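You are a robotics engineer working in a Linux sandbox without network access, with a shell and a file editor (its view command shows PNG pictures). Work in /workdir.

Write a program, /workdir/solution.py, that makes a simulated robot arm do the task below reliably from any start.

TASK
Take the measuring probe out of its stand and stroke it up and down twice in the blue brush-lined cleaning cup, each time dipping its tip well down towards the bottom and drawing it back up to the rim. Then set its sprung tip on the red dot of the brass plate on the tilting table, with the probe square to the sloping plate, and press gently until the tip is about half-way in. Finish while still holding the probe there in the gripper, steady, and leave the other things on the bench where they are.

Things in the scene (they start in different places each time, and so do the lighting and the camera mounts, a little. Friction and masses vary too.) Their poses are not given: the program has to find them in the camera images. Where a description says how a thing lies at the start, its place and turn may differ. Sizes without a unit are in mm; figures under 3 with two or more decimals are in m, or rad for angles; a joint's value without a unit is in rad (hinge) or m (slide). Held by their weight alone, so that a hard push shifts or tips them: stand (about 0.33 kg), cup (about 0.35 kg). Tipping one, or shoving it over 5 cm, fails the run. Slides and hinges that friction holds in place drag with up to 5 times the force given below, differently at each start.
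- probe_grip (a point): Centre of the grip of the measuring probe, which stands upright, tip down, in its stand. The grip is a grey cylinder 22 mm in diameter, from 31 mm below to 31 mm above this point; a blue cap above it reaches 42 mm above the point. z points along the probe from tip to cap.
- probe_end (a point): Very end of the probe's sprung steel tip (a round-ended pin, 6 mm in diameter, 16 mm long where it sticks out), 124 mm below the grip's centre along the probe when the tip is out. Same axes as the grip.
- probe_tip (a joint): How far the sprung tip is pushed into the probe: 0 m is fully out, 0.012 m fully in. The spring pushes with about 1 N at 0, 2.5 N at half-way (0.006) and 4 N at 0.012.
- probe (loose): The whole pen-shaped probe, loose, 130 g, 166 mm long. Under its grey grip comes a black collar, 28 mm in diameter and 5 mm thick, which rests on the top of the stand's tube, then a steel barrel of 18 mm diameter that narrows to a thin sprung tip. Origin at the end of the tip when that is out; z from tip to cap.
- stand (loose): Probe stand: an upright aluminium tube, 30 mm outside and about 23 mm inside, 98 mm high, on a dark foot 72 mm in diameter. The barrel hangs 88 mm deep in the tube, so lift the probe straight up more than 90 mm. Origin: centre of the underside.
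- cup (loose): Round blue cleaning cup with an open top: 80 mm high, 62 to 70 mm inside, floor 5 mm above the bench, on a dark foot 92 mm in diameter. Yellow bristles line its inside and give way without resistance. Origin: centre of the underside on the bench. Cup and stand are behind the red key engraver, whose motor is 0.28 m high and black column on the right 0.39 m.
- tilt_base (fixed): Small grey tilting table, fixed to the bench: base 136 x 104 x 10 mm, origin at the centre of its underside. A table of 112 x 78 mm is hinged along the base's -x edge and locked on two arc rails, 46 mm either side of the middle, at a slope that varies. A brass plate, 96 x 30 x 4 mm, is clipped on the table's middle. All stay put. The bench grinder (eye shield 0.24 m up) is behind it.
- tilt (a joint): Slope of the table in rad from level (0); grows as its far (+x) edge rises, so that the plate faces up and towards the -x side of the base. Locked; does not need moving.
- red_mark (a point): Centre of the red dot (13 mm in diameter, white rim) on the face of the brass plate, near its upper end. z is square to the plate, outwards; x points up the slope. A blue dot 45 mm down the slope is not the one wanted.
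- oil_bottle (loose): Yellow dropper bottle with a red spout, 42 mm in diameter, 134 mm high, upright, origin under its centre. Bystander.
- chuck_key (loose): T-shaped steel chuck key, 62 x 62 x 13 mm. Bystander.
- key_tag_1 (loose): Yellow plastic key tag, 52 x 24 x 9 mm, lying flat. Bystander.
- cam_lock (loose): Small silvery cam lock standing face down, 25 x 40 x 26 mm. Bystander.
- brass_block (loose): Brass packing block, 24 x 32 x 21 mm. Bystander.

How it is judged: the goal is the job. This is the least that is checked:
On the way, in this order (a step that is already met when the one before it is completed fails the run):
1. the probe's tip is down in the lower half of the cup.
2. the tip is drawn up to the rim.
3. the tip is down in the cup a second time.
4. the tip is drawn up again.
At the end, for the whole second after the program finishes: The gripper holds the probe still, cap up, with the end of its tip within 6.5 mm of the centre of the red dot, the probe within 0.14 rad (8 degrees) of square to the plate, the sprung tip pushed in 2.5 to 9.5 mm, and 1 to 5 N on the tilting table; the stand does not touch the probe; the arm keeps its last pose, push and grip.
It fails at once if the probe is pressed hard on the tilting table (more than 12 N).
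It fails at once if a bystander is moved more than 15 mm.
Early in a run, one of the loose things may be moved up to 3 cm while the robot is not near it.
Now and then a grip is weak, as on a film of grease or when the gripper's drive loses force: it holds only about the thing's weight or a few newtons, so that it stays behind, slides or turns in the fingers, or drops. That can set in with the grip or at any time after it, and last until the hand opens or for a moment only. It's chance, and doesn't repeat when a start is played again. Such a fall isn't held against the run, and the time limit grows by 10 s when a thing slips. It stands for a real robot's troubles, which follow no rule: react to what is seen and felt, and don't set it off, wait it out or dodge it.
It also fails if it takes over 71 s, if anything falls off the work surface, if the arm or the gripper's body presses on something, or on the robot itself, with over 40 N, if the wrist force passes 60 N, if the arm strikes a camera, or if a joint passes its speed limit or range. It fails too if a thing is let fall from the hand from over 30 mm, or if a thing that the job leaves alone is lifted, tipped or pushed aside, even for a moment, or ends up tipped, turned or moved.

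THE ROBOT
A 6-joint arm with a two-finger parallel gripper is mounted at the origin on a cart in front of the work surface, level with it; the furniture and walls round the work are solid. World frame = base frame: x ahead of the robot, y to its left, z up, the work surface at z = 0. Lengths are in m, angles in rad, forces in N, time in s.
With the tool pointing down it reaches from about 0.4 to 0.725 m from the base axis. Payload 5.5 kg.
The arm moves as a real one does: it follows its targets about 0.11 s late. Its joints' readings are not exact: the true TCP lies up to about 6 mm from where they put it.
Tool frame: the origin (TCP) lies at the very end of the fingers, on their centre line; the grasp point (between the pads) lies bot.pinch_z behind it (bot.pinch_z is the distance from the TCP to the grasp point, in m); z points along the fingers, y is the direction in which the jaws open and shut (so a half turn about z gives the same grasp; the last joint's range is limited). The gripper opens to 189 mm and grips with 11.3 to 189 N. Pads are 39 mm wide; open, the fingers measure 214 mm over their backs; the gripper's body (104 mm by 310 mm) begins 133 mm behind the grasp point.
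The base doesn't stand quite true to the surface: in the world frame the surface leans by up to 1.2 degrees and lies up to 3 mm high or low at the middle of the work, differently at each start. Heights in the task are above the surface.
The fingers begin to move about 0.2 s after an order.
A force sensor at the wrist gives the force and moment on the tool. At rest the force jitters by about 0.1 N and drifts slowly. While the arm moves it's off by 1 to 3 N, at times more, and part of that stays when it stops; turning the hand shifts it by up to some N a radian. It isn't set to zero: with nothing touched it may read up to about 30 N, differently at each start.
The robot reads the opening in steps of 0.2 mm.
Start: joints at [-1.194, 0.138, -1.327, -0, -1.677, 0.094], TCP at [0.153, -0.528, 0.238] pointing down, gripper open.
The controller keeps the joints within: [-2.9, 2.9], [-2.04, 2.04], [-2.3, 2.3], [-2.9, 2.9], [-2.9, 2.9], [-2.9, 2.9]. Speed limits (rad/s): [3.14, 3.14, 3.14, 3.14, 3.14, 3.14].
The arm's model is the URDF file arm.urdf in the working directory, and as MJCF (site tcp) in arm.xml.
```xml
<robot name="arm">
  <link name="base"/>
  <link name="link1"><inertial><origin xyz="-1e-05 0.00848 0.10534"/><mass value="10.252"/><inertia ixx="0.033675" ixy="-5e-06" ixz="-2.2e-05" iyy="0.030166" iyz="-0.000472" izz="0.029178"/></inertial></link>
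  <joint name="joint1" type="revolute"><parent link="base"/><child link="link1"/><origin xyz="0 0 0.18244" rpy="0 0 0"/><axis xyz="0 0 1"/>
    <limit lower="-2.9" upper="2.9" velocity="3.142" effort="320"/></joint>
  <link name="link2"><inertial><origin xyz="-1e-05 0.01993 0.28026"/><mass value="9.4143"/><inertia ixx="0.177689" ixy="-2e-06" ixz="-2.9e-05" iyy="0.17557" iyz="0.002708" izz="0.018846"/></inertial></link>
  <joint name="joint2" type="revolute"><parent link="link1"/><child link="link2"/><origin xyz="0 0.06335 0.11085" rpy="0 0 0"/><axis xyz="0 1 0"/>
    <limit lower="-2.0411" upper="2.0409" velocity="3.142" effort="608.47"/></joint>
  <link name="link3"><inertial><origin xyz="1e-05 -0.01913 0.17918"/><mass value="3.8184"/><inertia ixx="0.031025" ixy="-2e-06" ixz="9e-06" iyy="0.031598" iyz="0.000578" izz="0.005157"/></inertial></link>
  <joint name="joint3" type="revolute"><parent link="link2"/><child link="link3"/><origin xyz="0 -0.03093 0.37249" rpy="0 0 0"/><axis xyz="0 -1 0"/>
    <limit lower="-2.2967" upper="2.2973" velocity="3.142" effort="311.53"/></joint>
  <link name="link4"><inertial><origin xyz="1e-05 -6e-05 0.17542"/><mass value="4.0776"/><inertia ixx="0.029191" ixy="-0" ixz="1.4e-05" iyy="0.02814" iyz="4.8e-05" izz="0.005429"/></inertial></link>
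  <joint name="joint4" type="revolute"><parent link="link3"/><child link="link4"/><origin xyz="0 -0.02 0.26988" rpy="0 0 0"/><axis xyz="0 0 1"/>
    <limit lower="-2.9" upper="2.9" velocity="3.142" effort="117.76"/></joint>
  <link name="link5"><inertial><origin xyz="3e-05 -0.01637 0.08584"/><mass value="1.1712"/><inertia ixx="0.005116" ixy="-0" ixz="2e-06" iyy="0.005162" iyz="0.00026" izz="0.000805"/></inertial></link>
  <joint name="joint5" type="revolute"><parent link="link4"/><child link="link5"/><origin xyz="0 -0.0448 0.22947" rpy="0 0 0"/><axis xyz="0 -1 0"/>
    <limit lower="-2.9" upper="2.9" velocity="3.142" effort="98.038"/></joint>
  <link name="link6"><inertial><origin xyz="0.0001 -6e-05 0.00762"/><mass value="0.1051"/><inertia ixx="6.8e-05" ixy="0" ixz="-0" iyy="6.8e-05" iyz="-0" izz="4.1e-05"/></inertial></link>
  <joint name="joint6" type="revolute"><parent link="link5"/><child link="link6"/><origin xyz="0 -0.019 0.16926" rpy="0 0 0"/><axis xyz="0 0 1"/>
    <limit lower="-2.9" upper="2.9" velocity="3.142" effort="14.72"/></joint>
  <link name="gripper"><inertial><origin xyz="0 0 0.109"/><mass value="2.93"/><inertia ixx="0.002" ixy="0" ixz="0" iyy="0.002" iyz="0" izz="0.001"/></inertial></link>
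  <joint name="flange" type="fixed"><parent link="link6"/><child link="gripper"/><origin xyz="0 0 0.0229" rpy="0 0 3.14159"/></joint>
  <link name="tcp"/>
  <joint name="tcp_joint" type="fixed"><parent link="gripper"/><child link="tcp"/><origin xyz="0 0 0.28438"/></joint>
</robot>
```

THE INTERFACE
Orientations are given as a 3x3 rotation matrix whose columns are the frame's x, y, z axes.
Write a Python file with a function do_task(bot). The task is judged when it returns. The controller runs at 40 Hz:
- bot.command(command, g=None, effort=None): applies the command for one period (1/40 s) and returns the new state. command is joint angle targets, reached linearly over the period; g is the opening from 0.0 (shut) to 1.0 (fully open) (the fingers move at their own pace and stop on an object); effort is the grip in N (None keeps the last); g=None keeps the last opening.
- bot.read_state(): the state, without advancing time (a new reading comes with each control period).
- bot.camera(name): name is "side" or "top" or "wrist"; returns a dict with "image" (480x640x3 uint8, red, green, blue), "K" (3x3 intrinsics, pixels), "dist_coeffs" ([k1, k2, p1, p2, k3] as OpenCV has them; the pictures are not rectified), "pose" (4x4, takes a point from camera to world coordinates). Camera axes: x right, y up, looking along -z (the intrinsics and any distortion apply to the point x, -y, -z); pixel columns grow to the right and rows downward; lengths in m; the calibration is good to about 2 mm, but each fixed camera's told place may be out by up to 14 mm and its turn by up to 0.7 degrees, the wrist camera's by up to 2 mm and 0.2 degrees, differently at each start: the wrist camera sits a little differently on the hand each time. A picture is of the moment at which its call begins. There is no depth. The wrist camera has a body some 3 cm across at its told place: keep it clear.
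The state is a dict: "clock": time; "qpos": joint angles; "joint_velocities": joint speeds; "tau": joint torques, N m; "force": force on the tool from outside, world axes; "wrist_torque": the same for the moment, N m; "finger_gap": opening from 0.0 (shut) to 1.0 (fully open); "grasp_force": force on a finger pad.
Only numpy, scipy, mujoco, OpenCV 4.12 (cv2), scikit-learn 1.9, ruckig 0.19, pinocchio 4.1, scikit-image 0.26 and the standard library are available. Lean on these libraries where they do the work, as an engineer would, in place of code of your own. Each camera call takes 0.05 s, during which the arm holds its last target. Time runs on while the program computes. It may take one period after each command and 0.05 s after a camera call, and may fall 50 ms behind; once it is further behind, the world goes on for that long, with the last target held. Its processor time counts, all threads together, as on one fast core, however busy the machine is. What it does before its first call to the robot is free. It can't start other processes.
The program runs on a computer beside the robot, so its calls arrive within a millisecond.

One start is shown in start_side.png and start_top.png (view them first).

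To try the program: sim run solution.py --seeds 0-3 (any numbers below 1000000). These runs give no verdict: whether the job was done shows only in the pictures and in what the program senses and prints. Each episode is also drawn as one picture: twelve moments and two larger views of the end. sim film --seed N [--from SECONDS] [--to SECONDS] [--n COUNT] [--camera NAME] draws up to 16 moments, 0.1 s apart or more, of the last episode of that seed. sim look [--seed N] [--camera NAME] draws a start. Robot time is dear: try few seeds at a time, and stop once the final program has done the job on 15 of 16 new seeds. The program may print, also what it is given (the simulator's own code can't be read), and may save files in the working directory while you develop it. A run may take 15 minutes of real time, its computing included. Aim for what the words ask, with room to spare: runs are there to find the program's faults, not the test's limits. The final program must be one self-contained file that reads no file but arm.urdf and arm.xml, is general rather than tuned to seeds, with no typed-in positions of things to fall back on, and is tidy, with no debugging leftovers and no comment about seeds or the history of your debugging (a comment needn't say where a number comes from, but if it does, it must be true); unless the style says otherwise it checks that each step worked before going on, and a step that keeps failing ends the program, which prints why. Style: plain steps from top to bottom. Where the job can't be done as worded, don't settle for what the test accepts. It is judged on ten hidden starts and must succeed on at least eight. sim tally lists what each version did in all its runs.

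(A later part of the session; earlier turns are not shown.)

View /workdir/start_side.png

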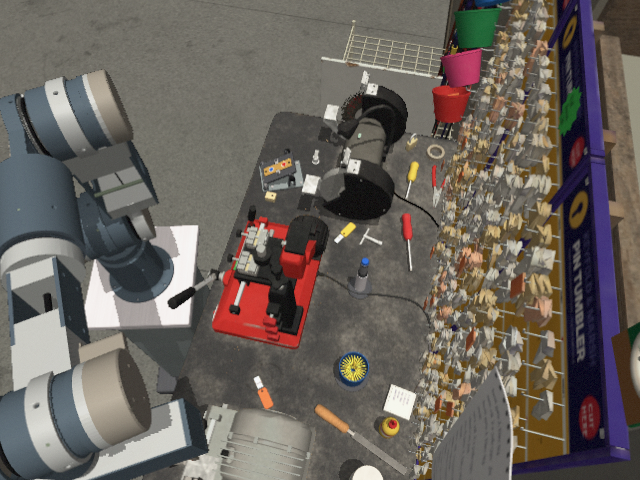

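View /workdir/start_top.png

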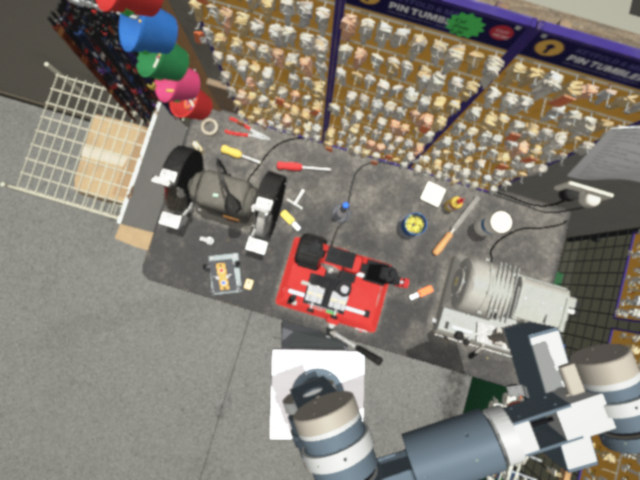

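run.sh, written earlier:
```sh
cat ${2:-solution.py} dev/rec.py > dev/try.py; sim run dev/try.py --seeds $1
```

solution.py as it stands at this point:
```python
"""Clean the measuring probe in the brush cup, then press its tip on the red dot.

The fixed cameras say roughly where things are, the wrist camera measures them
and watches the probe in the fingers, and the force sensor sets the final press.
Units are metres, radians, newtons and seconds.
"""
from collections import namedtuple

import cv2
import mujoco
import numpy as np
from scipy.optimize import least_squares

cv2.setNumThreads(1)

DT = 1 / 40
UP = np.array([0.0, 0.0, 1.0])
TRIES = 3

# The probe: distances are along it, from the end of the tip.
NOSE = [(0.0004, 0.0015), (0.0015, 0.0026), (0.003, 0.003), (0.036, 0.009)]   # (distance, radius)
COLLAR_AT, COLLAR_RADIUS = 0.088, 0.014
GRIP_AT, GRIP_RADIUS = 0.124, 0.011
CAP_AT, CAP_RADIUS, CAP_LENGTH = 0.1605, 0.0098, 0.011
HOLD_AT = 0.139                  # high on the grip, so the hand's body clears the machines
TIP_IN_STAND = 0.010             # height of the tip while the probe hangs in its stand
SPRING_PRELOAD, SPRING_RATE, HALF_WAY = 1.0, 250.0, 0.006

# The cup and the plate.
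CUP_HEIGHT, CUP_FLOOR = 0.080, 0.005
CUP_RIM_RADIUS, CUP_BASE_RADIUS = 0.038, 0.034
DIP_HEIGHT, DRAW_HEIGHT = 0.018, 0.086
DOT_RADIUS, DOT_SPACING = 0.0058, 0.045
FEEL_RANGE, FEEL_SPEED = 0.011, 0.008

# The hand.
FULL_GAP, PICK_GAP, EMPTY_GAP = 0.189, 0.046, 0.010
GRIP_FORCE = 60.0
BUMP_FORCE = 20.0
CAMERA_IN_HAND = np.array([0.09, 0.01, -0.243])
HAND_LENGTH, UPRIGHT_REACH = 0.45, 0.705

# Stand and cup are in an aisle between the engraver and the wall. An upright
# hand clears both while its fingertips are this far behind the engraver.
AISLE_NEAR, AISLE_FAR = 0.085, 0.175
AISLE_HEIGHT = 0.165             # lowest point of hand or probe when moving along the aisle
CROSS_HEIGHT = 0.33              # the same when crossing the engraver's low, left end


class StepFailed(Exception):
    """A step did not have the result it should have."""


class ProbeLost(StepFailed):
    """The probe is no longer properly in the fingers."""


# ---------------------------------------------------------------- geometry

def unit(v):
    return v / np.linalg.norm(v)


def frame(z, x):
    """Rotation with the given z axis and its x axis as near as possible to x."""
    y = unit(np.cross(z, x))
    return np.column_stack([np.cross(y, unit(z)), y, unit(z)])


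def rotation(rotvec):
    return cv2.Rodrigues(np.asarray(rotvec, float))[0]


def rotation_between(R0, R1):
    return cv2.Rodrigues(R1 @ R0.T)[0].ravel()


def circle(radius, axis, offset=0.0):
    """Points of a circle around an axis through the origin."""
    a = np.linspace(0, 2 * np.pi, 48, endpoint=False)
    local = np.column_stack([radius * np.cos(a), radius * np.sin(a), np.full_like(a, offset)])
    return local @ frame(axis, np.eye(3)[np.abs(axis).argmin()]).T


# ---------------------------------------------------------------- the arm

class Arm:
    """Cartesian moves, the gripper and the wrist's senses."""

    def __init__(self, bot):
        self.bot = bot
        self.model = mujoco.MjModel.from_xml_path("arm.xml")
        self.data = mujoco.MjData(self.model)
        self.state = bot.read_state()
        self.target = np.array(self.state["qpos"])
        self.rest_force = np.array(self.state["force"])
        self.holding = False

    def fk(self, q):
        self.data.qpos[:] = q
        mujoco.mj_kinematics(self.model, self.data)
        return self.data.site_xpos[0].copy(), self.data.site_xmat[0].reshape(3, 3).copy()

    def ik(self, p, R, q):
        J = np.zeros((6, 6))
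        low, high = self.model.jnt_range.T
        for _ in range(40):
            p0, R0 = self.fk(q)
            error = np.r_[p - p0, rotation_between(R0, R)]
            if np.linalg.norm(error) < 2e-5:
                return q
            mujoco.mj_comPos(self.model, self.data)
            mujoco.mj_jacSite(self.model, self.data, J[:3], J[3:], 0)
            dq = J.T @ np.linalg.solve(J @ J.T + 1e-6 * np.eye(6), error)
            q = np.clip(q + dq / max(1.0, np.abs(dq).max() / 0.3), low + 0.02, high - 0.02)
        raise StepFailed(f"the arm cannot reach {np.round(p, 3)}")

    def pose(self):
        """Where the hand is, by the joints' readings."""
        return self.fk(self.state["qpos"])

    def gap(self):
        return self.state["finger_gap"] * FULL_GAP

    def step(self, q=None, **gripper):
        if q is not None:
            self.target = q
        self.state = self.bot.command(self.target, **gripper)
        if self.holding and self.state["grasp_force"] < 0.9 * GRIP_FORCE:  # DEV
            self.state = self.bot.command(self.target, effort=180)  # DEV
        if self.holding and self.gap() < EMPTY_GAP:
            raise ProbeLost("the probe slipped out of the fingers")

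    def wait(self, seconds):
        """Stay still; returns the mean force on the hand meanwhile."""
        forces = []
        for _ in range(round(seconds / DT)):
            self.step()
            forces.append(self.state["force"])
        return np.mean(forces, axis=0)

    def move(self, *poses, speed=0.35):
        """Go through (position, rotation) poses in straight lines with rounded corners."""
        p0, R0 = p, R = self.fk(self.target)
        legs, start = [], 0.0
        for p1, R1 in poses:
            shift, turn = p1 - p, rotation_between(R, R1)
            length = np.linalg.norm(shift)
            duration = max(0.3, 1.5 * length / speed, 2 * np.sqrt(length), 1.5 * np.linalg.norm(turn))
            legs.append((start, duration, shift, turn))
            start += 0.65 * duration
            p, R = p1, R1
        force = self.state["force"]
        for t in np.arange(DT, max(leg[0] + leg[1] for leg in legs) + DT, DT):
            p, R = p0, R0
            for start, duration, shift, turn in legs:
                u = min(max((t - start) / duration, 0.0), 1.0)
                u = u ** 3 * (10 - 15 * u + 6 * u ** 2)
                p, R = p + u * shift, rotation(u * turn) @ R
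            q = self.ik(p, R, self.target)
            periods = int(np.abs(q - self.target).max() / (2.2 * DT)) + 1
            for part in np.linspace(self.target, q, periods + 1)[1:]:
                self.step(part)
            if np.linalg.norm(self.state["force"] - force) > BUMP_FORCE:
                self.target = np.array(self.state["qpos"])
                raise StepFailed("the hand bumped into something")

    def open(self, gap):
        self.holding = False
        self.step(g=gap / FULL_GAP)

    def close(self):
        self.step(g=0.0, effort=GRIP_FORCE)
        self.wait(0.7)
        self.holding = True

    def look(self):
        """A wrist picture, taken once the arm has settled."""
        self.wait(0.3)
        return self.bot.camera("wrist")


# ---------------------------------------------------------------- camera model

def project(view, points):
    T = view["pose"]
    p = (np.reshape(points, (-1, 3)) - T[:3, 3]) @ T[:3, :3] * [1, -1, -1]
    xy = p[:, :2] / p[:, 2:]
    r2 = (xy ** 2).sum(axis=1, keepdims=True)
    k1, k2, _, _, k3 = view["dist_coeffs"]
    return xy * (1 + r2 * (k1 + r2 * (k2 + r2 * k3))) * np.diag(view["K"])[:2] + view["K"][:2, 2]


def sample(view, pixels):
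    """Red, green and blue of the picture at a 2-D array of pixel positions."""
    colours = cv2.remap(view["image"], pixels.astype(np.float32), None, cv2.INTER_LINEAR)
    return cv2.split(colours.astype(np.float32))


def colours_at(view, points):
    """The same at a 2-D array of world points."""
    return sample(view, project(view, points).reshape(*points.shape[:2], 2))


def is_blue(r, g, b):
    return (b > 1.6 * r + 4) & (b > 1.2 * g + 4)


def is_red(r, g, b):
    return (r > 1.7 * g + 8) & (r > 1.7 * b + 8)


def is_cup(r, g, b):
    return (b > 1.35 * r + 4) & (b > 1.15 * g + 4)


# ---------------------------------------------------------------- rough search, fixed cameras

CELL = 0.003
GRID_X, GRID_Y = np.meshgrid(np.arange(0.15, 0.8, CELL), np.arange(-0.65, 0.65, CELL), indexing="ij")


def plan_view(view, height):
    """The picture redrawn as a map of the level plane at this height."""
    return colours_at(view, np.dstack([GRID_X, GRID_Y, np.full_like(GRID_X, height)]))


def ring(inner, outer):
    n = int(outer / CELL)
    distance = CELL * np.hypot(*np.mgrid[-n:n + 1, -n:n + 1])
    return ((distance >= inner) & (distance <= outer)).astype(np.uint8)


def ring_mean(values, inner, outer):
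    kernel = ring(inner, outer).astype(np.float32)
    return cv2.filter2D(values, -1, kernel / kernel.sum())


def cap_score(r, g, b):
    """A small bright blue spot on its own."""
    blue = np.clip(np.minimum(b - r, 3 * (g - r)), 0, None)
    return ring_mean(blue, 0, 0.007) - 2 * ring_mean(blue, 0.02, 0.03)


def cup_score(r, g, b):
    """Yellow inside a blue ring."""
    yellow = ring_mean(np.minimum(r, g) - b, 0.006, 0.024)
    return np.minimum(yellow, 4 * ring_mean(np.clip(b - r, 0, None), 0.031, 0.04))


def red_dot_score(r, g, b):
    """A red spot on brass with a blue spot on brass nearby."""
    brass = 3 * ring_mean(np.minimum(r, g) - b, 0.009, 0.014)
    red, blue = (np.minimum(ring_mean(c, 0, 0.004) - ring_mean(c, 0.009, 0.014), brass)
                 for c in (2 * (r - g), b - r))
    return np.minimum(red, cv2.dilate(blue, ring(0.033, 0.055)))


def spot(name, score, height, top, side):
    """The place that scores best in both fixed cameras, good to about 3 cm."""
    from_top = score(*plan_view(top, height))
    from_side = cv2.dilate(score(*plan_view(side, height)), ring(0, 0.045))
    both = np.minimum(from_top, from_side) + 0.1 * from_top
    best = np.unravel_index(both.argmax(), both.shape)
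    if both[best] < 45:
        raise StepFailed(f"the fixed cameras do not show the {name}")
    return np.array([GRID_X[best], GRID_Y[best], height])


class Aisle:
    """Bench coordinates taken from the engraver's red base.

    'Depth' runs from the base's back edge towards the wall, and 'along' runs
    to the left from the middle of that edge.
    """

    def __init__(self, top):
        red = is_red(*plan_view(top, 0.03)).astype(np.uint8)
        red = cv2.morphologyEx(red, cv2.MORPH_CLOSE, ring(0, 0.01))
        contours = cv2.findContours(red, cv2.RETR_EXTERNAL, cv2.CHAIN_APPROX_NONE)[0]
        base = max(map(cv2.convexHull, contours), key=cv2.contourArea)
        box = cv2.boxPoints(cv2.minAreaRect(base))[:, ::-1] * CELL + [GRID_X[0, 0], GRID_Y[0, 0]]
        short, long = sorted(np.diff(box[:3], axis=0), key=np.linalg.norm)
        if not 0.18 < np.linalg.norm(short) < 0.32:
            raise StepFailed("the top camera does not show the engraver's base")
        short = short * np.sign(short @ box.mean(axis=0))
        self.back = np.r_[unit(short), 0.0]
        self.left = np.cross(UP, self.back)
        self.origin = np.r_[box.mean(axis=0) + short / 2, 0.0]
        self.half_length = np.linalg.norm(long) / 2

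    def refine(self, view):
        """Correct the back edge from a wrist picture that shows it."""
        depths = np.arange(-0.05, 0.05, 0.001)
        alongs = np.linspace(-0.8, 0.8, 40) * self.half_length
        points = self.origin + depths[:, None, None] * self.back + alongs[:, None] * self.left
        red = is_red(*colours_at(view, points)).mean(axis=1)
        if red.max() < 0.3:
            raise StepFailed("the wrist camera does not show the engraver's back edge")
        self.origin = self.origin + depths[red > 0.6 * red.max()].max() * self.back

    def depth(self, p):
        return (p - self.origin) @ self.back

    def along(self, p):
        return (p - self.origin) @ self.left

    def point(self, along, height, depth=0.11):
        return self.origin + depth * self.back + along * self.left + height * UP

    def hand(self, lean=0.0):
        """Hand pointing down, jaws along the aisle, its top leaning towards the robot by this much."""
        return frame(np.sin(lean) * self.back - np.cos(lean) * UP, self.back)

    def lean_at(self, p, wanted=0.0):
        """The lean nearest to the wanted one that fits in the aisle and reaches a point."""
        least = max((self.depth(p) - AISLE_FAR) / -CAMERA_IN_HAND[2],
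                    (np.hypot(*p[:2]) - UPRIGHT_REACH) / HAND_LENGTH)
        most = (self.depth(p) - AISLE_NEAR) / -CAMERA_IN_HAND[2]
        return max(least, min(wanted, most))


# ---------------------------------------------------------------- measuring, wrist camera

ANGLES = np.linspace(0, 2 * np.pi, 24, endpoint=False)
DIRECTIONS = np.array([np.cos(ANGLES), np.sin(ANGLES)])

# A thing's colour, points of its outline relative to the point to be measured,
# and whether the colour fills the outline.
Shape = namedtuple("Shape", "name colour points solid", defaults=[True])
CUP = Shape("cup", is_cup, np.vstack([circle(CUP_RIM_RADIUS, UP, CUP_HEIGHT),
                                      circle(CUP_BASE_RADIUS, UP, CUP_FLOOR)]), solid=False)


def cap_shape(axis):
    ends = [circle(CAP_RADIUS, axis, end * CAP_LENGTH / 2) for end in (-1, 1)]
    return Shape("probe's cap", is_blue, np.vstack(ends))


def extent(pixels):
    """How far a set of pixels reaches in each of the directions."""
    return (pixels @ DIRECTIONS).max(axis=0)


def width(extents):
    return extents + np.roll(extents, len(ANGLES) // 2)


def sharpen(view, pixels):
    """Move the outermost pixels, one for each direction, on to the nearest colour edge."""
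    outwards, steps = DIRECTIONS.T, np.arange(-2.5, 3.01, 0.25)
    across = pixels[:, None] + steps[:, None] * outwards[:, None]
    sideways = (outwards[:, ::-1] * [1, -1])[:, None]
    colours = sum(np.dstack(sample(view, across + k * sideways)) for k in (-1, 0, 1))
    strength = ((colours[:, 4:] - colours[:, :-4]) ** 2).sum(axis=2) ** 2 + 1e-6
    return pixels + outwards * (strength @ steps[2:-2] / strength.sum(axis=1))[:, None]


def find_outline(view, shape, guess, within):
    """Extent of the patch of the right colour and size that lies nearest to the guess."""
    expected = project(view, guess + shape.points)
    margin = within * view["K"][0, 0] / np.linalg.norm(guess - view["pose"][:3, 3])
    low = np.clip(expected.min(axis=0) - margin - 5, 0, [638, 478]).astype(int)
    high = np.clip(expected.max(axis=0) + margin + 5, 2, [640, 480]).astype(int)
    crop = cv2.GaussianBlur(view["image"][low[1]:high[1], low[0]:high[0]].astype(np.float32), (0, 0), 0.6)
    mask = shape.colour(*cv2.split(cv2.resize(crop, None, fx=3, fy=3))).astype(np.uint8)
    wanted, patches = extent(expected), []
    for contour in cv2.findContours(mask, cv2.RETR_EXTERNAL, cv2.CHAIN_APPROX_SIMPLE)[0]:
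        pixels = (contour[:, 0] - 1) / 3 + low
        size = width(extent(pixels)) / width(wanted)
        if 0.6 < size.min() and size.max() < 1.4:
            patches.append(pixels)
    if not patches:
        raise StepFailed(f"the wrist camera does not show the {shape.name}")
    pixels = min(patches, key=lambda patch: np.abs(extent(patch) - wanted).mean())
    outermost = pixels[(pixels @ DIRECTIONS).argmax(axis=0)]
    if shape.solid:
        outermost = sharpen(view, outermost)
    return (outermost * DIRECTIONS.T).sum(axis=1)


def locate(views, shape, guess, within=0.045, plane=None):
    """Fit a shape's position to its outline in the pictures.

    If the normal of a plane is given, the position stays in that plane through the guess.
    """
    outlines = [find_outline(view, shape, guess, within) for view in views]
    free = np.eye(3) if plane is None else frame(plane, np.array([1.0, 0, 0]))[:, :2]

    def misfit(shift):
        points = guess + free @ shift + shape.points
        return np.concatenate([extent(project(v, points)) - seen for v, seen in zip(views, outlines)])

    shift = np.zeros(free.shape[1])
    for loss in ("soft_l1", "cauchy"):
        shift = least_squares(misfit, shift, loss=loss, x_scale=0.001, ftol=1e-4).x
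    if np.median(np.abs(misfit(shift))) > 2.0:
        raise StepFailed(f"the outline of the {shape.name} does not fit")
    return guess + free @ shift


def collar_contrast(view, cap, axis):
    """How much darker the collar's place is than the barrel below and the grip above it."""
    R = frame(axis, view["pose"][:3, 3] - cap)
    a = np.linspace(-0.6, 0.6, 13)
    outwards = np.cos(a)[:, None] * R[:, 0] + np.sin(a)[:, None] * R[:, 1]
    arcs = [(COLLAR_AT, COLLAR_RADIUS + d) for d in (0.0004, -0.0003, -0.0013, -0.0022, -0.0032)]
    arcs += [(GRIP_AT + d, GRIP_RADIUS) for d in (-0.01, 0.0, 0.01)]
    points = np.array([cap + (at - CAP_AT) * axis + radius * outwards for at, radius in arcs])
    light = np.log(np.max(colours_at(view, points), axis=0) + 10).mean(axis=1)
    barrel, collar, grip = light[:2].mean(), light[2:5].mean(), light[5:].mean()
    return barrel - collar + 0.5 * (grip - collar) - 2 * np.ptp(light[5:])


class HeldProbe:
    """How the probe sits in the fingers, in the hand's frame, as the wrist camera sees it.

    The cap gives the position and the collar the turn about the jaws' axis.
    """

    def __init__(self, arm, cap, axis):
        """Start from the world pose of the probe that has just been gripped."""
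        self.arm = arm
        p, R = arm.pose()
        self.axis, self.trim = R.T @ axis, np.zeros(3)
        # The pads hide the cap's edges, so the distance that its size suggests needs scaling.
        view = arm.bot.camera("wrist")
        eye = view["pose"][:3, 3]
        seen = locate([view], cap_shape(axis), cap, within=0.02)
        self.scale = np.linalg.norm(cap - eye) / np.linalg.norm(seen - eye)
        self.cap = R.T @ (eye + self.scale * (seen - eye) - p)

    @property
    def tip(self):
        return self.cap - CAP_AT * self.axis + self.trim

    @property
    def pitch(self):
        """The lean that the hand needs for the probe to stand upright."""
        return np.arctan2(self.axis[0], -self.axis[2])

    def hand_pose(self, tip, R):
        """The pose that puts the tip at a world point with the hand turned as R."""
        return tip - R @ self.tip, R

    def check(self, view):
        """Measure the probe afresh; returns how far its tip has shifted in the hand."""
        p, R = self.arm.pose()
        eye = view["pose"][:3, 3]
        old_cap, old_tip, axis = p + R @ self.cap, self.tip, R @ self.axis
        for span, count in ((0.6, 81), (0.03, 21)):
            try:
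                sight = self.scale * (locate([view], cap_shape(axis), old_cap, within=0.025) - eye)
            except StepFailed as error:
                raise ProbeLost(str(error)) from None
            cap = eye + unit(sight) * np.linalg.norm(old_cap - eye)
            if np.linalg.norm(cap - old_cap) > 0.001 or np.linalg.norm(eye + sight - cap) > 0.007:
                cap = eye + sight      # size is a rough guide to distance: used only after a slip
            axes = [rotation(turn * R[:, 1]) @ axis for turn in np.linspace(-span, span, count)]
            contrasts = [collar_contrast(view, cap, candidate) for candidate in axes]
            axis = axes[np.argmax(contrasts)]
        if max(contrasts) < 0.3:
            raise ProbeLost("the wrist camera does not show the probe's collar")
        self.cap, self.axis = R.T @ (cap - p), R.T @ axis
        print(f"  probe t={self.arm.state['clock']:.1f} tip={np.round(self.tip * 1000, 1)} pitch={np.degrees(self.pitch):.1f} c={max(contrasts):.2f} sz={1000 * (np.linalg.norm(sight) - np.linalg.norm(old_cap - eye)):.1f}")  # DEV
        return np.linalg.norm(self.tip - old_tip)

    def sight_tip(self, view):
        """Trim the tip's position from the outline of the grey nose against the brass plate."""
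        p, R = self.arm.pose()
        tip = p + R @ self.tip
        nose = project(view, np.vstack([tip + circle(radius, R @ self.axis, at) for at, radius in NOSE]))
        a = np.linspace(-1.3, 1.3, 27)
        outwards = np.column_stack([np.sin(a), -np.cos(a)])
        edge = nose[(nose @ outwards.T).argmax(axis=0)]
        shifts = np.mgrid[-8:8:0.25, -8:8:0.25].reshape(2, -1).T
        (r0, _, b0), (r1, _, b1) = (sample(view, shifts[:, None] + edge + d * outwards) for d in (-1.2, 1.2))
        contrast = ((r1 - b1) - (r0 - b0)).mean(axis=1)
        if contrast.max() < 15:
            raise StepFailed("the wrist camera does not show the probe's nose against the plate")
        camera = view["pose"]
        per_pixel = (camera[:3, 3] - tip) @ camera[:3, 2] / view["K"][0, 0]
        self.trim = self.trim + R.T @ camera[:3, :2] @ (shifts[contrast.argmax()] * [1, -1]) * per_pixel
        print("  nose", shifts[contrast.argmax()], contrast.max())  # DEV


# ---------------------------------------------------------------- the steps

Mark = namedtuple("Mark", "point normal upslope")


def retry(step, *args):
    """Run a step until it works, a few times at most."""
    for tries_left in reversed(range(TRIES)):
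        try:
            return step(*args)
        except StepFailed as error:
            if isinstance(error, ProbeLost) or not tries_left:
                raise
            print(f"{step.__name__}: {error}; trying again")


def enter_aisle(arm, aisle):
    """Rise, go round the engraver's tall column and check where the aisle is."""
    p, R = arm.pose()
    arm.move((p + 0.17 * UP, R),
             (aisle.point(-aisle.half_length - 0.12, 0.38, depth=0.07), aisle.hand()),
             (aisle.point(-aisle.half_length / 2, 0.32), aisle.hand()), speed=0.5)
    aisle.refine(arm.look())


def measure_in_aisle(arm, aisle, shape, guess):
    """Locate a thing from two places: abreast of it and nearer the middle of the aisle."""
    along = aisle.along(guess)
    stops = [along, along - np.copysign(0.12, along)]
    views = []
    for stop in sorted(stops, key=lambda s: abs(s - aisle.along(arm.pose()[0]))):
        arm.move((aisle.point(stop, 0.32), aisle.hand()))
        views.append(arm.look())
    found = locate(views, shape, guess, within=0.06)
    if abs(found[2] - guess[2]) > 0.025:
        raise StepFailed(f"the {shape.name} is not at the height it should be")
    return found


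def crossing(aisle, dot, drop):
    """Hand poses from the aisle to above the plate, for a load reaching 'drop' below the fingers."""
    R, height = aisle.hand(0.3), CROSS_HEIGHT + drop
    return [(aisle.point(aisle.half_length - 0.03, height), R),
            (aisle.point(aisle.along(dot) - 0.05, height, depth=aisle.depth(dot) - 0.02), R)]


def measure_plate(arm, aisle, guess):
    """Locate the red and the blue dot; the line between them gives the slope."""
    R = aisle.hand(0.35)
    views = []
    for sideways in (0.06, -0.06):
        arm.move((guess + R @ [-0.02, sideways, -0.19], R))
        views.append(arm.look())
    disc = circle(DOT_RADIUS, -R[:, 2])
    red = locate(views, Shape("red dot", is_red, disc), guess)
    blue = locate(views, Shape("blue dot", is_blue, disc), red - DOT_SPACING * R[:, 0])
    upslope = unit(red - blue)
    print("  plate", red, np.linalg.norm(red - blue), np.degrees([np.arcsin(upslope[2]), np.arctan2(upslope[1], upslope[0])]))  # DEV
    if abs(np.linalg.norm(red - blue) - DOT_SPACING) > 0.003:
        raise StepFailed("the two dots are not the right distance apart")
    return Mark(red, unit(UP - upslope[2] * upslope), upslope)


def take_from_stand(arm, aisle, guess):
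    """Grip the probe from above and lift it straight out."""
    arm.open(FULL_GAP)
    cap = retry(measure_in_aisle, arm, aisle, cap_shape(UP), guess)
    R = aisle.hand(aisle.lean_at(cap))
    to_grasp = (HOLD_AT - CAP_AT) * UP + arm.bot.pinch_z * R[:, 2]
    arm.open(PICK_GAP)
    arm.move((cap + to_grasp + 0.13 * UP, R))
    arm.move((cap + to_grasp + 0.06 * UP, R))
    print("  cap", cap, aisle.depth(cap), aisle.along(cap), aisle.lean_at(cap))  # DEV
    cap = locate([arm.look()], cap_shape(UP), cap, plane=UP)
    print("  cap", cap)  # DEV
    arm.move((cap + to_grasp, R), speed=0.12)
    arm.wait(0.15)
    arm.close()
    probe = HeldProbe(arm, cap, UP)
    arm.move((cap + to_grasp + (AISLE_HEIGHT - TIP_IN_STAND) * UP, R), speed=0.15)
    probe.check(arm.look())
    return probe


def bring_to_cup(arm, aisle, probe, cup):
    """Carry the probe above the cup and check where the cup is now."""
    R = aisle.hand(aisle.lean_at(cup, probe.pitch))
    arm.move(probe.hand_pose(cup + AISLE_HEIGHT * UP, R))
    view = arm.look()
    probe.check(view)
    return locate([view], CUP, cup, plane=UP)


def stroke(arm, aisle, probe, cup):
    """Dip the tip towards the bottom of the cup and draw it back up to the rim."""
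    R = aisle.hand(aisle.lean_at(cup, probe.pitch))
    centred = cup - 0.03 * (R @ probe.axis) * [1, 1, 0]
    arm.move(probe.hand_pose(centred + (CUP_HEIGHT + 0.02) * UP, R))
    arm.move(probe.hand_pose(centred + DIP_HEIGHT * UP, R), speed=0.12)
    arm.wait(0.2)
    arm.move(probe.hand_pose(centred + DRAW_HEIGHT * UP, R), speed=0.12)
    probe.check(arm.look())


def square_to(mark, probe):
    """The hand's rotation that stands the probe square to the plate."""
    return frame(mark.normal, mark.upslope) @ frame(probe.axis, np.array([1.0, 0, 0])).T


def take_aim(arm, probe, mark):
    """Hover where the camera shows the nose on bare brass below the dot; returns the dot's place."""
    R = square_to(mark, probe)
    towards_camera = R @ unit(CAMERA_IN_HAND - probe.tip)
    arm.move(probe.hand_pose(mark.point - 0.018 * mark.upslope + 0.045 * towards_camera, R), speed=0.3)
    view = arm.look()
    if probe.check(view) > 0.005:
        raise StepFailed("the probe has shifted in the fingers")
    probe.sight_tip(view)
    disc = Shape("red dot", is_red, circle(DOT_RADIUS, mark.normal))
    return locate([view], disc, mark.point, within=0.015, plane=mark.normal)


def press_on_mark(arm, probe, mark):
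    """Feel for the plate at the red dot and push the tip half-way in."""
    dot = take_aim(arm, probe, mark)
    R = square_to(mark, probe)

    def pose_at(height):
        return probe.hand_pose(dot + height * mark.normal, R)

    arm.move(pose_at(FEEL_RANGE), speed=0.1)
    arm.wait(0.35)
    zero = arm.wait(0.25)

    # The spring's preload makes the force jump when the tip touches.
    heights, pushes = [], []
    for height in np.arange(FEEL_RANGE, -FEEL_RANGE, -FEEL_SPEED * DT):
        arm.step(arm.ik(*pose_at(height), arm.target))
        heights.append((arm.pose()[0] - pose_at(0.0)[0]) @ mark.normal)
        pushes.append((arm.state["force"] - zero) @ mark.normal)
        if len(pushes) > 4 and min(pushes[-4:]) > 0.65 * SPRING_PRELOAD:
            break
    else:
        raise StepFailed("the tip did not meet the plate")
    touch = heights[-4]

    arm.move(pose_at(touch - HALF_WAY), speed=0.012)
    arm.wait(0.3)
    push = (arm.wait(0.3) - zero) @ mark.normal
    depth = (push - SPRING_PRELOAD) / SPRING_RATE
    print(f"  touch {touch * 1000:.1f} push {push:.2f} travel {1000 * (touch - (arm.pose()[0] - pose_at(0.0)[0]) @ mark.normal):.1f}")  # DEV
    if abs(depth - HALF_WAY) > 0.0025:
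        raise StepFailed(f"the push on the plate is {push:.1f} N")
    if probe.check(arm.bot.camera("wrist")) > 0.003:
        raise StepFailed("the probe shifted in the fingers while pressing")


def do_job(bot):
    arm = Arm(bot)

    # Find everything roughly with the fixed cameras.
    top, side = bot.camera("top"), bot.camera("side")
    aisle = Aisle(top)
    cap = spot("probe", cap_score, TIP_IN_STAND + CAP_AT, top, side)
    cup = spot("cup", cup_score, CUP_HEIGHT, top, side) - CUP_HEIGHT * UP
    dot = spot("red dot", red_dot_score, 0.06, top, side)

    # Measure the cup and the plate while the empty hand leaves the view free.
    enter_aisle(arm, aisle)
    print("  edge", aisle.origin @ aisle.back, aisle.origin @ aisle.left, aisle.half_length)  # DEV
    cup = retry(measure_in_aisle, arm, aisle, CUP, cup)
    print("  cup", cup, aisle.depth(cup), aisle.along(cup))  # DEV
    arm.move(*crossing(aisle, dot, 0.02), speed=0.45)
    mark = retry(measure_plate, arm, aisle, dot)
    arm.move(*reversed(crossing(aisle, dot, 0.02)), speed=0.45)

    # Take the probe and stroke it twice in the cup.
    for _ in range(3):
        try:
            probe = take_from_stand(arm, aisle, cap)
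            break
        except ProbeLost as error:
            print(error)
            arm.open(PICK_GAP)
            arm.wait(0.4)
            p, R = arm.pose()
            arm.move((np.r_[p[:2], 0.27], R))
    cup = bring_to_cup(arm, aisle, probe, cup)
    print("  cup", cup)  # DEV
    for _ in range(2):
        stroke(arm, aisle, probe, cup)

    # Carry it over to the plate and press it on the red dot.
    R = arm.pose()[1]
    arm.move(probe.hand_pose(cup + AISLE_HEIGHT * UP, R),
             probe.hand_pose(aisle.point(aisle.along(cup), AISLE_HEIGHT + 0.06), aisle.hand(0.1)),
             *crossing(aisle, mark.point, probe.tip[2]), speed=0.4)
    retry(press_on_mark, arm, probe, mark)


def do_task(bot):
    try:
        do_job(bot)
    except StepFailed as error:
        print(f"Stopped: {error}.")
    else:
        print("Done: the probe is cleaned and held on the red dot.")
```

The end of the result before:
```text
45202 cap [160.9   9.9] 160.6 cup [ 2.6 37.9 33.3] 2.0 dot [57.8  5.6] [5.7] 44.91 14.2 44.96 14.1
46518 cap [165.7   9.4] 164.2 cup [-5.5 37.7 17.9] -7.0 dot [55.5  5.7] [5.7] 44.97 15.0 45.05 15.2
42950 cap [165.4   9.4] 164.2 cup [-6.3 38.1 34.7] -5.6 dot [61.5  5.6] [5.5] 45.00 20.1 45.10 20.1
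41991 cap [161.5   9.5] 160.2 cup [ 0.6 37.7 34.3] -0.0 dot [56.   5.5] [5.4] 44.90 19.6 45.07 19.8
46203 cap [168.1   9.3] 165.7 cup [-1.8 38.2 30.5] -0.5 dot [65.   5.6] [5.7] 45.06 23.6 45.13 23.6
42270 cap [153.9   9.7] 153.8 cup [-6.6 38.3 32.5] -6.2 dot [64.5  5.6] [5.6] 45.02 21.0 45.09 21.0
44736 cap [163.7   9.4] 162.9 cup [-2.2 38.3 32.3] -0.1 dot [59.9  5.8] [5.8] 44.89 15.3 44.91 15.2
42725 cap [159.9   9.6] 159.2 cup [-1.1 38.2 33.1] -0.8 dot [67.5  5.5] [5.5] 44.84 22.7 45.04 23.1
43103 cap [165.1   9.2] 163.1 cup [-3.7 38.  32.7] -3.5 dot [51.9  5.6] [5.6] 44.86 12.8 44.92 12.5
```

```bash
cd /workdir; python - <<'E'
s=open('solution.py').read()
s=s.replace("0.1605, 0.0098, 0.011","0.1605, 0.0094, 0.011").replace("DOT_RADIUS, DOT_SPACING = 0.0058","DOT_RADIUS, DOT_SPACING = 0.0056")
s=s.replace("GRIP_FORCE = 60.0\n","GRIP_FORCE, TIGHT_FORCE = 60.0, 180.0\n")
s=s.replace("FEEL_RANGE, FEEL_SPEED = 0.011, 0.008","FEEL_RANGE, FEEL_SPEED, PUSH_LIMIT = 0.011, 0.008, 5.0")
s=s.replace('''    """The probe is no longer properly in the fingers."""''','''    """The probe is no longer in the fingers."""''')
s=s.replace('''        self.rest_force = np.array(self.state["force"])
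        self.holding = False
''','''        self.holding = False
        self.effort = GRIP_FORCE
        self.orders = {}             # for the gripper, sent with the next command
''')
a=s.index('    def step(self'); b=s.index('    def wait(self')
s=s[:a]+'''    def step(self, q=None):
        """One control period, watching the grip."""
        if q is not None:
            self.target = q
        self.state = self.bot.command(self.target, **self.orders)
        self.orders = {}
        if self.holding and self.gap() < EMPTY_GAP:
            self.holding = False
            raise ProbeLost("the probe slipped out of the fingers")
        if self.holding and self.state["grasp_force"] < 0.8 * GRIP_FORCE:
            self.tighten("the grip feels weak")

'''+s[b:]
a=s.index('    def open(self'); b=s.index('    def look(self')
s=s[:a]+'''    def open(self, gap):
        self.effort = GRIP_FORCE
        self.orders = {"g": gap / FULL_GAP, "effort": self.effort}

    def close(self):
        self.orders = {"g": 0.0, "effort": self.effort}
        self.wait(0.55 + 4 * (self.gap() - 2 * GRIP_RADIUS))
        self.holding = True

    def tighten(self, why):
        if self.effort < TIGHT_FORCE:
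            print(f"{why}: squeezing harder")
            self.effort = TIGHT_FORCE
            self.orders = {"effort": self.effort}

'''+s[b:]
a=s.index('    def __init__(self, arm, cap, axis)'); b=s.index('    @property\n    def tip')
s=s[:a]+'''    def __init__(self, arm, cap, axis):
        """Start from the world pose of the probe that has just been gripped."""
        p, R = arm.pose()
        self.arm = arm
        self.cap, self.axis, self.trim = R.T @ (cap - p), R.T @ axis, np.zeros(3)

'''+s[b:]
a=s.index('    def check(self, view)'); b=s.index('    def sight_tip')
s=s[:a]+'''    def check(self, view):
        """Measure the probe afresh; returns how far its tip has shifted in the hand."""
        p, R = self.arm.pose()
        eye = view["pose"][:3, 3]
        old_cap, old_tip, axis = p + R @ self.cap, self.tip, R @ self.axis
        for span, count in ((0.5, 67), (0.03, 21)):
            seen = locate([view], cap_shape(axis), old_cap, within=0.025)
            # The cap's size is only a rough guide to its distance: rely on it only after a slip.
            cap = eye + unit(seen - eye) * np.linalg.norm(old_cap - eye)
            slipped = abs((cap - old_cap) @ R[:, 0]) > 0.0015 or np.linalg.norm(seen - cap) > 0.009
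            if slipped:
                cap = seen
            axes = [rotation(turn * R[:, 1]) @ axis for turn in np.linspace(-span, span, count)]
            contrasts = [collar_contrast(view, cap, candidate) for candidate in axes]
            axis = axes[np.argmax(contrasts)]
        if max(contrasts) < 0.12:
            raise StepFailed("the wrist camera does not show the probe's collar")
        self.cap, self.axis = R.T @ (cap - p), R.T @ axis
        print(f"  probe t={self.arm.state['clock']:.1f} tip={np.round(self.tip * 1000, 1)} pitch={np.degrees(self.pitch):.1f} c={max(contrasts):.2f} sz={1000 * (np.linalg.norm(seen - eye) - np.linalg.norm(old_cap - eye)):.1f} {slipped}")  # DEV
        if slipped:
            self.arm.tighten("the probe has moved in the fingers")
        return np.linalg.norm(self.tip - old_tip)

'''+s[b:]
a=s.index('def measure_in_aisle'); b=s.index('def crossing')
s=s[:a]+'''def measure_from(arm, poses, shape, guess, within):
    """Locate a thing in wrist pictures from several poses, nearest pose first."""
    views = []
    for pose in sorted(poses, key=lambda pose: np.linalg.norm(pose[0] - arm.pose()[0])):
        arm.move(pose)
        views.append(arm.look())
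    found = locate(views, shape, guess, within)
    if abs(found[2] - guess[2]) > 0.025:
        raise StepFailed(f"the {shape.name} is not at the height it should be")
    return found


def measure_in_aisle(arm, aisle, shape, guess):
    """Locate a thing from abreast of it and from nearer the middle of the aisle."""
    along = aisle.along(guess)
    poses = [(aisle.point(stop, LOOK_HEIGHT), aisle.hand()) for stop in (along, along - np.copysign(0.12, along))]
    return measure_from(arm, poses, shape, guess, within=0.06)


'''+s[b:]
s=s.replace("(aisle.point(-aisle.half_length / 2, 0.32)","(aisle.point(-aisle.half_length / 2, LOOK_HEIGHT)")
s=s.replace("CROSS_HEIGHT = 0.33              # the same when crossing the engraver's low, left end\n","CROSS_HEIGHT = 0.33              # the same when crossing the engraver's low, left end\nLOOK_HEIGHT = 0.32               # of the open fingers when looking into the aisle\n")
a=s.index('def take_from_stand'); b=s.index('def square_to')
s=s[:a]+'''def take_from_stand(arm, aisle, cap):
    """Grip the upright probe from above and lift it straight out."""
    R = aisle.hand(aisle.lean_at(cap))
    to_grasp = (HOLD_AT - CAP_AT) * UP + arm.bot.pinch_z * R[:, 2]
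    arm.open(PICK_GAP)
    arm.move((cap + to_grasp + 0.14 * UP, R))
    arm.move((cap + to_grasp + 0.06 * UP, R))
    print("  cap", cap, aisle.depth(cap), aisle.along(cap), aisle.lean_at(cap))  # DEV
    cap = locate([arm.look()], cap_shape(UP), cap, plane=UP)
    return grip_and_lift(arm, (cap + to_grasp, R), cap, UP)


def take_from_cup(arm, aisle, cap, cup):
    """Grip the probe where it leans in the cup; the closing jaws right its sideways lean."""
    foot = cup + CUP_FLOOR * UP
    sideways = (cap - foot) @ aisle.left
    axis = unit(cap - foot - sideways * aisle.left)
    hold = foot + HOLD_AT * axis
    R = aisle.hand(aisle.lean_at(hold, np.clip(-np.arcsin(axis @ aisle.back), -0.15, 0.25)))
    grasp = hold + arm.bot.pinch_z * R[:, 2]
    arm.open(PICK_GAP + 2 * abs(sideways))
    arm.move((grasp + 0.14 * UP, R))
    arm.move((grasp + 0.06 * UP, R))
    return grip_and_lift(arm, (grasp, R), foot + CAP_AT * axis, axis)


def grip_and_lift(arm, grasp, cap, axis):
    arm.move(grasp, speed=0.12)
    arm.wait(0.25)
    arm.close()
    probe = HeldProbe(arm, cap, axis)
    arm.move((grasp[0] + (AISLE_HEIGHT - TIP_IN_STAND) * UP, grasp[1]), speed=0.15)
    probe.check(arm.look())
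    return probe


def pick_up(arm, aisle, cap_in_stand, cup):
    """Take the probe from its stand or, if it has slipped into the cup, from there."""
    arm.open(FULL_GAP)
    try:
        cap = retry(measure_in_aisle, arm, aisle, cap_shape(UP), cap_in_stand, tries=2)
    except StepFailed:
        over_cup = [(aisle.point(aisle.along(cup) + side, LOOK_HEIGHT, aisle.depth(cup)), aisle.hand(0.3))
                    for side in (-0.04, 0.04)]
        try:
            cap = measure_from(arm, over_cup, cap_shape(UP), cup + 0.15 * UP, within=0.09)
        except StepFailed:
            raise StepFailed("the probe is neither in its stand nor in the cup") from None
        print("  in cup", cap - cup)  # DEV
        return take_from_cup(arm, aisle, cap, cup)
    return take_from_stand(arm, aisle, cap)


def back_away(arm, aisle):
    """Open the empty fingers a little and rise clear of the probe."""
    arm.open(PICK_GAP)
    arm.wait(0.5)
    p, R = arm.pose()
    if aisle.depth(p) < 0 or p[2] > CROSS_HEIGHT + 0.05:
        raise StepFailed("the probe fell outside the aisle, where it cannot be picked up")
    arm.move((np.r_[p[:2], max(p[2], 0.28)], R), speed=0.25)


def bring_to_cup(arm, aisle, probe, cup):
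    """Carry the probe above the cup; returns where the cup is now."""
    R = aisle.hand(aisle.lean_at(cup, probe.pitch))
    arm.move(probe.hand_pose(cup + AISLE_HEIGHT * UP, R))
    view = arm.look()
    probe.check(view)
    return locate([view], CUP, cup, plane=UP)


def stroke(arm, aisle, probe, cup):
    """Dip the tip towards the bottom of the cup and draw it back up to the rim."""
    R = aisle.hand(aisle.lean_at(cup, probe.pitch))
    centred = cup - 0.03 * (R @ probe.axis) * [1, 1, 0]
    at_rim = probe.hand_pose(centred + DRAW_HEIGHT * UP, R)
    if np.linalg.norm(at_rim[0] - arm.pose()[0]) > 0.004:
        arm.move(at_rim, speed=0.2)
    arm.move(probe.hand_pose(centred + DIP_HEIGHT * UP, R), speed=0.12)
    arm.wait(0.2)
    arm.move(at_rim, speed=0.12)
    if probe.check(arm.look()) > 0.004:
        arm.move(probe.hand_pose(centred + DRAW_HEIGHT * UP, R), speed=0.12)


def carry_to_plate(arm, aisle, probe, cup, mark):
    arm.move(probe.hand_pose(cup + AISLE_HEIGHT * UP, arm.pose()[1]),
             probe.hand_pose(aisle.point(aisle.along(cup), AISLE_HEIGHT + 0.06), aisle.hand(0.1)),
             *crossing(aisle, mark.point, probe.tip[2]), speed=0.4)


'''+s[b:]
s=s.replace('''def retry(step, *args):
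    """Run a step until it works, a few times at most."""
    for tries_left in reversed(range(TRIES)):''','''def retry(step, *args, tries=3):
    """Run a step until it works, a few times at most."""
    for tries_left in reversed(range(tries)):''').replace("TRIES = 3\n","")
a=s.index('    arm.move(pose_at(FEEL_RANGE)'); b=s.index('def do_job')
s=s[:a]+'''    arm.move(pose_at(FEEL_RANGE), speed=0.1)
    if probe.check(arm.look()) > 0.005:
        raise StepFailed("the probe has shifted in the fingers")
    zero = arm.wait(0.25)

    # Creep down. The spring's preload makes the force jump when the tip touches.
    heights, pushes, touch = [], [], None
    height = FEEL_RANGE
    while touch is None or height > touch - HALF_WAY:
        height -= FEEL_SPEED * DT
        arm.step(arm.ik(*pose_at(height), arm.target))
        heights.append((arm.pose()[0] - pose_at(0.0)[0]) @ mark.normal)
        pushes.append((arm.state["force"] - zero) @ mark.normal)
        if pushes[-1] > PUSH_LIMIT:
            arm.step(arm.ik(*pose_at(heights[-1] + 0.001), arm.target))
            raise StepFailed("the push rose too fast")
        if touch is None and len(pushes) > 4 and min(pushes[-4:]) > 0.65 * SPRING_PRELOAD:
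            touch = heights[-4]
        if touch is None and height < -FEEL_RANGE:
            raise StepFailed("the tip did not meet the plate")

    # The spring's force must agree with the travel, and the probe must not have moved.
    arm.wait(0.3)
    push = (arm.wait(0.3) - zero) @ mark.normal
    print(f"  touch {touch * 1000:.1f} push {push:.2f} travel {1000 * (touch - (arm.pose()[0] - pose_at(0.0)[0]) @ mark.normal):.1f}")  # DEV
    if probe.check(arm.bot.camera("wrist")) > 0.004:
        raise StepFailed("the probe shifted in the fingers while pressing")
    if abs((push - SPRING_PRELOAD) / SPRING_RATE - HALF_WAY) > 0.0025:
        raise StepFailed(f"the push on the plate is {push:.1f} N")


'''+s[b:]
a=s.index('    # Take the probe and stroke'); b=s.index('def do_task')
s=s[:a]+'''    # Take the probe, stroke it twice in the cup, and start again if it slips out on the way.
    for tries_left in reversed(range(4)):
        try:
            probe = pick_up(arm, aisle, cap, cup)
            cup = retry(bring_to_cup, arm, aisle, probe, cup)
            stroke(arm, aisle, probe, cup)
            stroke(arm, aisle, probe, cup)
            carry_to_plate(arm, aisle, probe, cup, mark)
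            break
        except ProbeLost as error:
            if not tries_left:
                raise
            print(f"{error}; looking for it")
            back_away(arm, aisle)

    # Press it on the red dot and keep it there.
    retry(press_on_mark, arm, probe, mark, tries=4)


'''+s[b:]
open('solution.py','w').write(s)
E
cat > dev/inj.py <<'E'

# ---- development test: touch the cup's floor once, then let go of the probe in the cup
_stroke=stroke; _n=[0]
def stroke(arm,aisle,probe,cup):
    _n[0]+=1
    if _n[0]==2:
        R=arm.pose()[1]; arm.move(probe.hand_pose(cup+.02*UP,R),speed=.12); arm.wait(.4); z=arm.wait(.3)
        for h in np.arange(.02,-.01,-.0002):
            arm.step(arm.ik(*probe.hand_pose(cup+h*UP,R),arm.target))
            if h<.018 and (arm.state['force']-z)[2]>.8: break
        print('floor at',(arm.pose()[0]+R@probe.tip-cup)[2])
        arm.move(probe.hand_pose(cup+.03*UP,R),speed=.12); arm.wait(.2)
        arm.orders={'g':.035/.189}; arm.wait(.35); arm.holding=False; raise ProbeLost('injected')
    _stroke(arm,aisle,probe,cup)
E
cat solution.py dev/inj.py > dev/s_inj.py; sh dev/run.sh 9-11 dev/s_inj.py
```

```text
seed 9: ran (53.83 s)
  peaks (forces smoothed over 0.04 s; joint_speed as a share of its limit): {'wrist_N': 7.28, 'joint_speed': 0.52}
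  printed:
      edge 0.4905221852215194 0.06331281851086538 0.17841606043464622
      cup [ 0.6543 -0.141  -0.0039] 0.1778729875934966 -0.02841794175563265
      plate [0.4603 0.3443 0.059 ] 0.04486597108471705 [20.3139 11.2786]
      cap [0.5989 0.0324 0.1648] 0.07907814255452426 0.12448841075597665 -0.024369783726237625
      probe t=17.2 tip=[  0.6   1.8 127.6] pitch=-0.4 c=0.38 sz=5.2 False
      probe t=18.4 tip=[  0.7   1.8 127.6] pitch=-0.4 c=0.30 sz=5.6 False
      probe t=21.3 tip=[  0.2   1.9 127.6] pitch=-0.2 c=0.32 sz=5.7 False
    floor at 0.003015061626732308
    the grip feels weak: squeezing harder
    injected; looking for it
    measure_in_aisle: the wrist camera does not show the probe's cap; trying again
      in cup [-0.0567  0.0031  0.1515]
      probe t=37.6 tip=[ 31.8   1.5 134.5] pitch=-14.6 c=0.81 sz=12.6 True
    the probe has moved in the fingers: squeezing harder
      probe t=38.4 tip=[ 31.9   1.4 134.5] pitch=-14.6 c=0.64 sz=4.0 False
      probe t=41.2 tip=[ 32.7   1.4 134.2] pitch=-14.9 c=0.55 sz=1.4 False
      probe t=43.5 tip=[ 32.7   1.4 134.2] pitch=-14.9 c=0.55 sz=1.2 False
      probe t=47.7 tip=[ 31.8   1.4 134.5] pitch=-14.6 c=0.79 sz=1.5 False
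      nose [0.25 0.5 ] 80.92593
      probe t=48.5 tip=[ 31.8   1.6 134.2] pitch=-14.8 c=0.73 sz=-0.9 False
      touch -6.5 push 2.64 travel 6.0
      probe t=52.4 tip=[ 31.9   1.7 134.3] pitch=-14.8 c=0.74 sz=-0.1 False
    Done: the probe is cleaned and held on the red dot.
    end clock 52.425
    grip 15.05:12/20.7 15.07:60/20.1 25.93:0/22.2 35.45:60/20.1 37.70:180/19.3
    rec 44451
seed 10: ran (53.9 s)
  peaks (forces smoothed over 0.04 s; joint_speed as a share of its limit): {'wrist_N': 8.16, 'joint_speed': 0.59}
  printed:
      edge 0.4895576153506359 0.05812270653059438 0.17882462897701118
      cup [ 0.5929 -0.1055 -0.0043] 0.11039961198501898 -0.005889207739332902
      plate [0.3983 0.2703 0.0619] 0.04492456524991704 [ 18.2231 -13.9588]
      cap [ 0.5241 -0.3176  0.1631] 0.0990909582122303 -0.22854074701264204 0.0
      probe t=17.6 tip=[ -5.1  -0.4 127.3] pitch=1.7 c=1.02 sz=2.1 False
      probe t=18.9 tip=[ -5.5  -0.5 127.3] pitch=1.9 c=1.07 sz=3.6 False
      probe t=21.8 tip=[ -5.2  -0.4 127.3] pitch=1.7 c=1.09 sz=1.5 False
    floor at 0.002061296884403911
    the grip feels weak: squeezing harder
    injected; looking for it
    measure_in_aisle: the wrist camera does not show the probe's cap; trying again
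      in cup [-0.0472  0.029   0.1518]
      probe t=38.3 tip=[ 66.2  -1.  121.1] pitch=-30.6 c=1.16 sz=15.2 True
    the probe has moved in the fingers: squeezing harder
      probe t=39.0 tip=[ 66.8  -1.1 120.5] pitch=-30.9 c=1.20 sz=-1.9 False
      probe t=41.9 tip=[ 66.8  -1.  120.5] pitch=-30.9 c=1.17 sz=-2.0 False
      probe t=44.1 tip=[ 66.8  -1.  120.5] pitch=-30.9 c=1.17 sz=-1.9 False
      probe t=48.1 tip=[ 66.2  -1.1 121.1] pitch=-30.6 c=1.14 sz=0.9 False
      nose [0.5 0.5] 65.85185
      probe t=48.9 tip=[ 66.3  -0.7 120.7] pitch=-30.7 c=1.11 sz=1.5 False
      touch -4.1 push 2.75 travel 6.1
      probe t=52.5 tip=[ 65.9  -0.8 121. ] pitch=-30.6 c=1.14 sz=1.0 False
    Done: the probe is cleaned and held on the red dot.
    end clock 52.5
    grip 15.40:12/20.7 15.43:60/20.1 26.55:0/22.2 36.15:60/20.1 38.40:180/19.3
    rec 45535
seed 11: ran (54.65 s)
  peaks (forces smoothed over 0.04 s; joint_speed as a share of its limit): {'wrist_N': 7.48, 'joint_speed': 0.53}
  printed:
      edge 0.48956958367575776 0.05453213461737868 0.18007970812992202
      cup [ 0.6218 -0.2263 -0.0021] 0.17045514552759325 -0.10133298781301567
      plate [0.4477 0.3956 0.0478] 0.044953352654745385 [17.0418 -2.4365]
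      cap [0.6192 0.03   0.1633] 0.09756263104493351 0.1444008978455761 0.0
      probe t=17.6 tip=[ -2.    1.9 127.5] pitch=0.7 c=0.80 sz=-1.0 False
      probe t=19.1 tip=[ -1.9   1.8 127.5] pitch=0.7 c=0.85 sz=-0.3 False
      probe t=22.0 tip=[ -2.4   1.8 127.5] pitch=0.9 c=0.86 sz=-0.5 False
    floor at 0.006421343071073475
    the grip feels weak: squeezing harder
    injected; looking for it
    measure_in_aisle: the wrist camera does not show the probe's cap; trying again
      in cup [-0.0575 -0.0055  0.1483]
      probe t=38.3 tip=[ 35.8   1.1 136. ] pitch=-17.0 c=0.87 sz=16.3 True
    the probe has moved in the fingers: squeezing harder
      probe t=39.0 tip=[ 36.2   1.2 135.9] pitch=-17.1 c=0.68 sz=-1.5 False
      probe t=41.9 tip=[ 35.9   1.  136. ] pitch=-17.0 c=0.69 sz=1.2 False
      probe t=44.2 tip=[ 35.9   1.  136. ] pitch=-17.0 c=0.67 sz=1.3 False
      probe t=48.7 tip=[ 35.5   1.1 136.2] pitch=-16.8 c=0.90 sz=0.9 False
      nose [ 3.75 -1.5 ] 83.37037
      probe t=49.5 tip=[ 37.    3.9 136.3] pitch=-17.0 c=0.88 sz=1.1 False
      touch -5.4 push 2.69 travel 6.0
      probe t=53.2 tip=[ 37.    3.8 136.3] pitch=-17.0 c=0.93 sz=1.2 False
    Done: the probe is cleaned and held on the red dot.
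    end clock 53.25
    grip 15.47:13/20.7 15.50:60/20.1 26.25:0/22.2 36.08:60/20.3 38.35:180/19.3
    rec 40754
seed 9 drawn, picture: /workdir/pics/film_21_9.png
seed 10 drawn, picture: /workdir/pics/film_21_10.png
seed 11 drawn, picture: /workdir/pics/film_21_11.png
3 run
```

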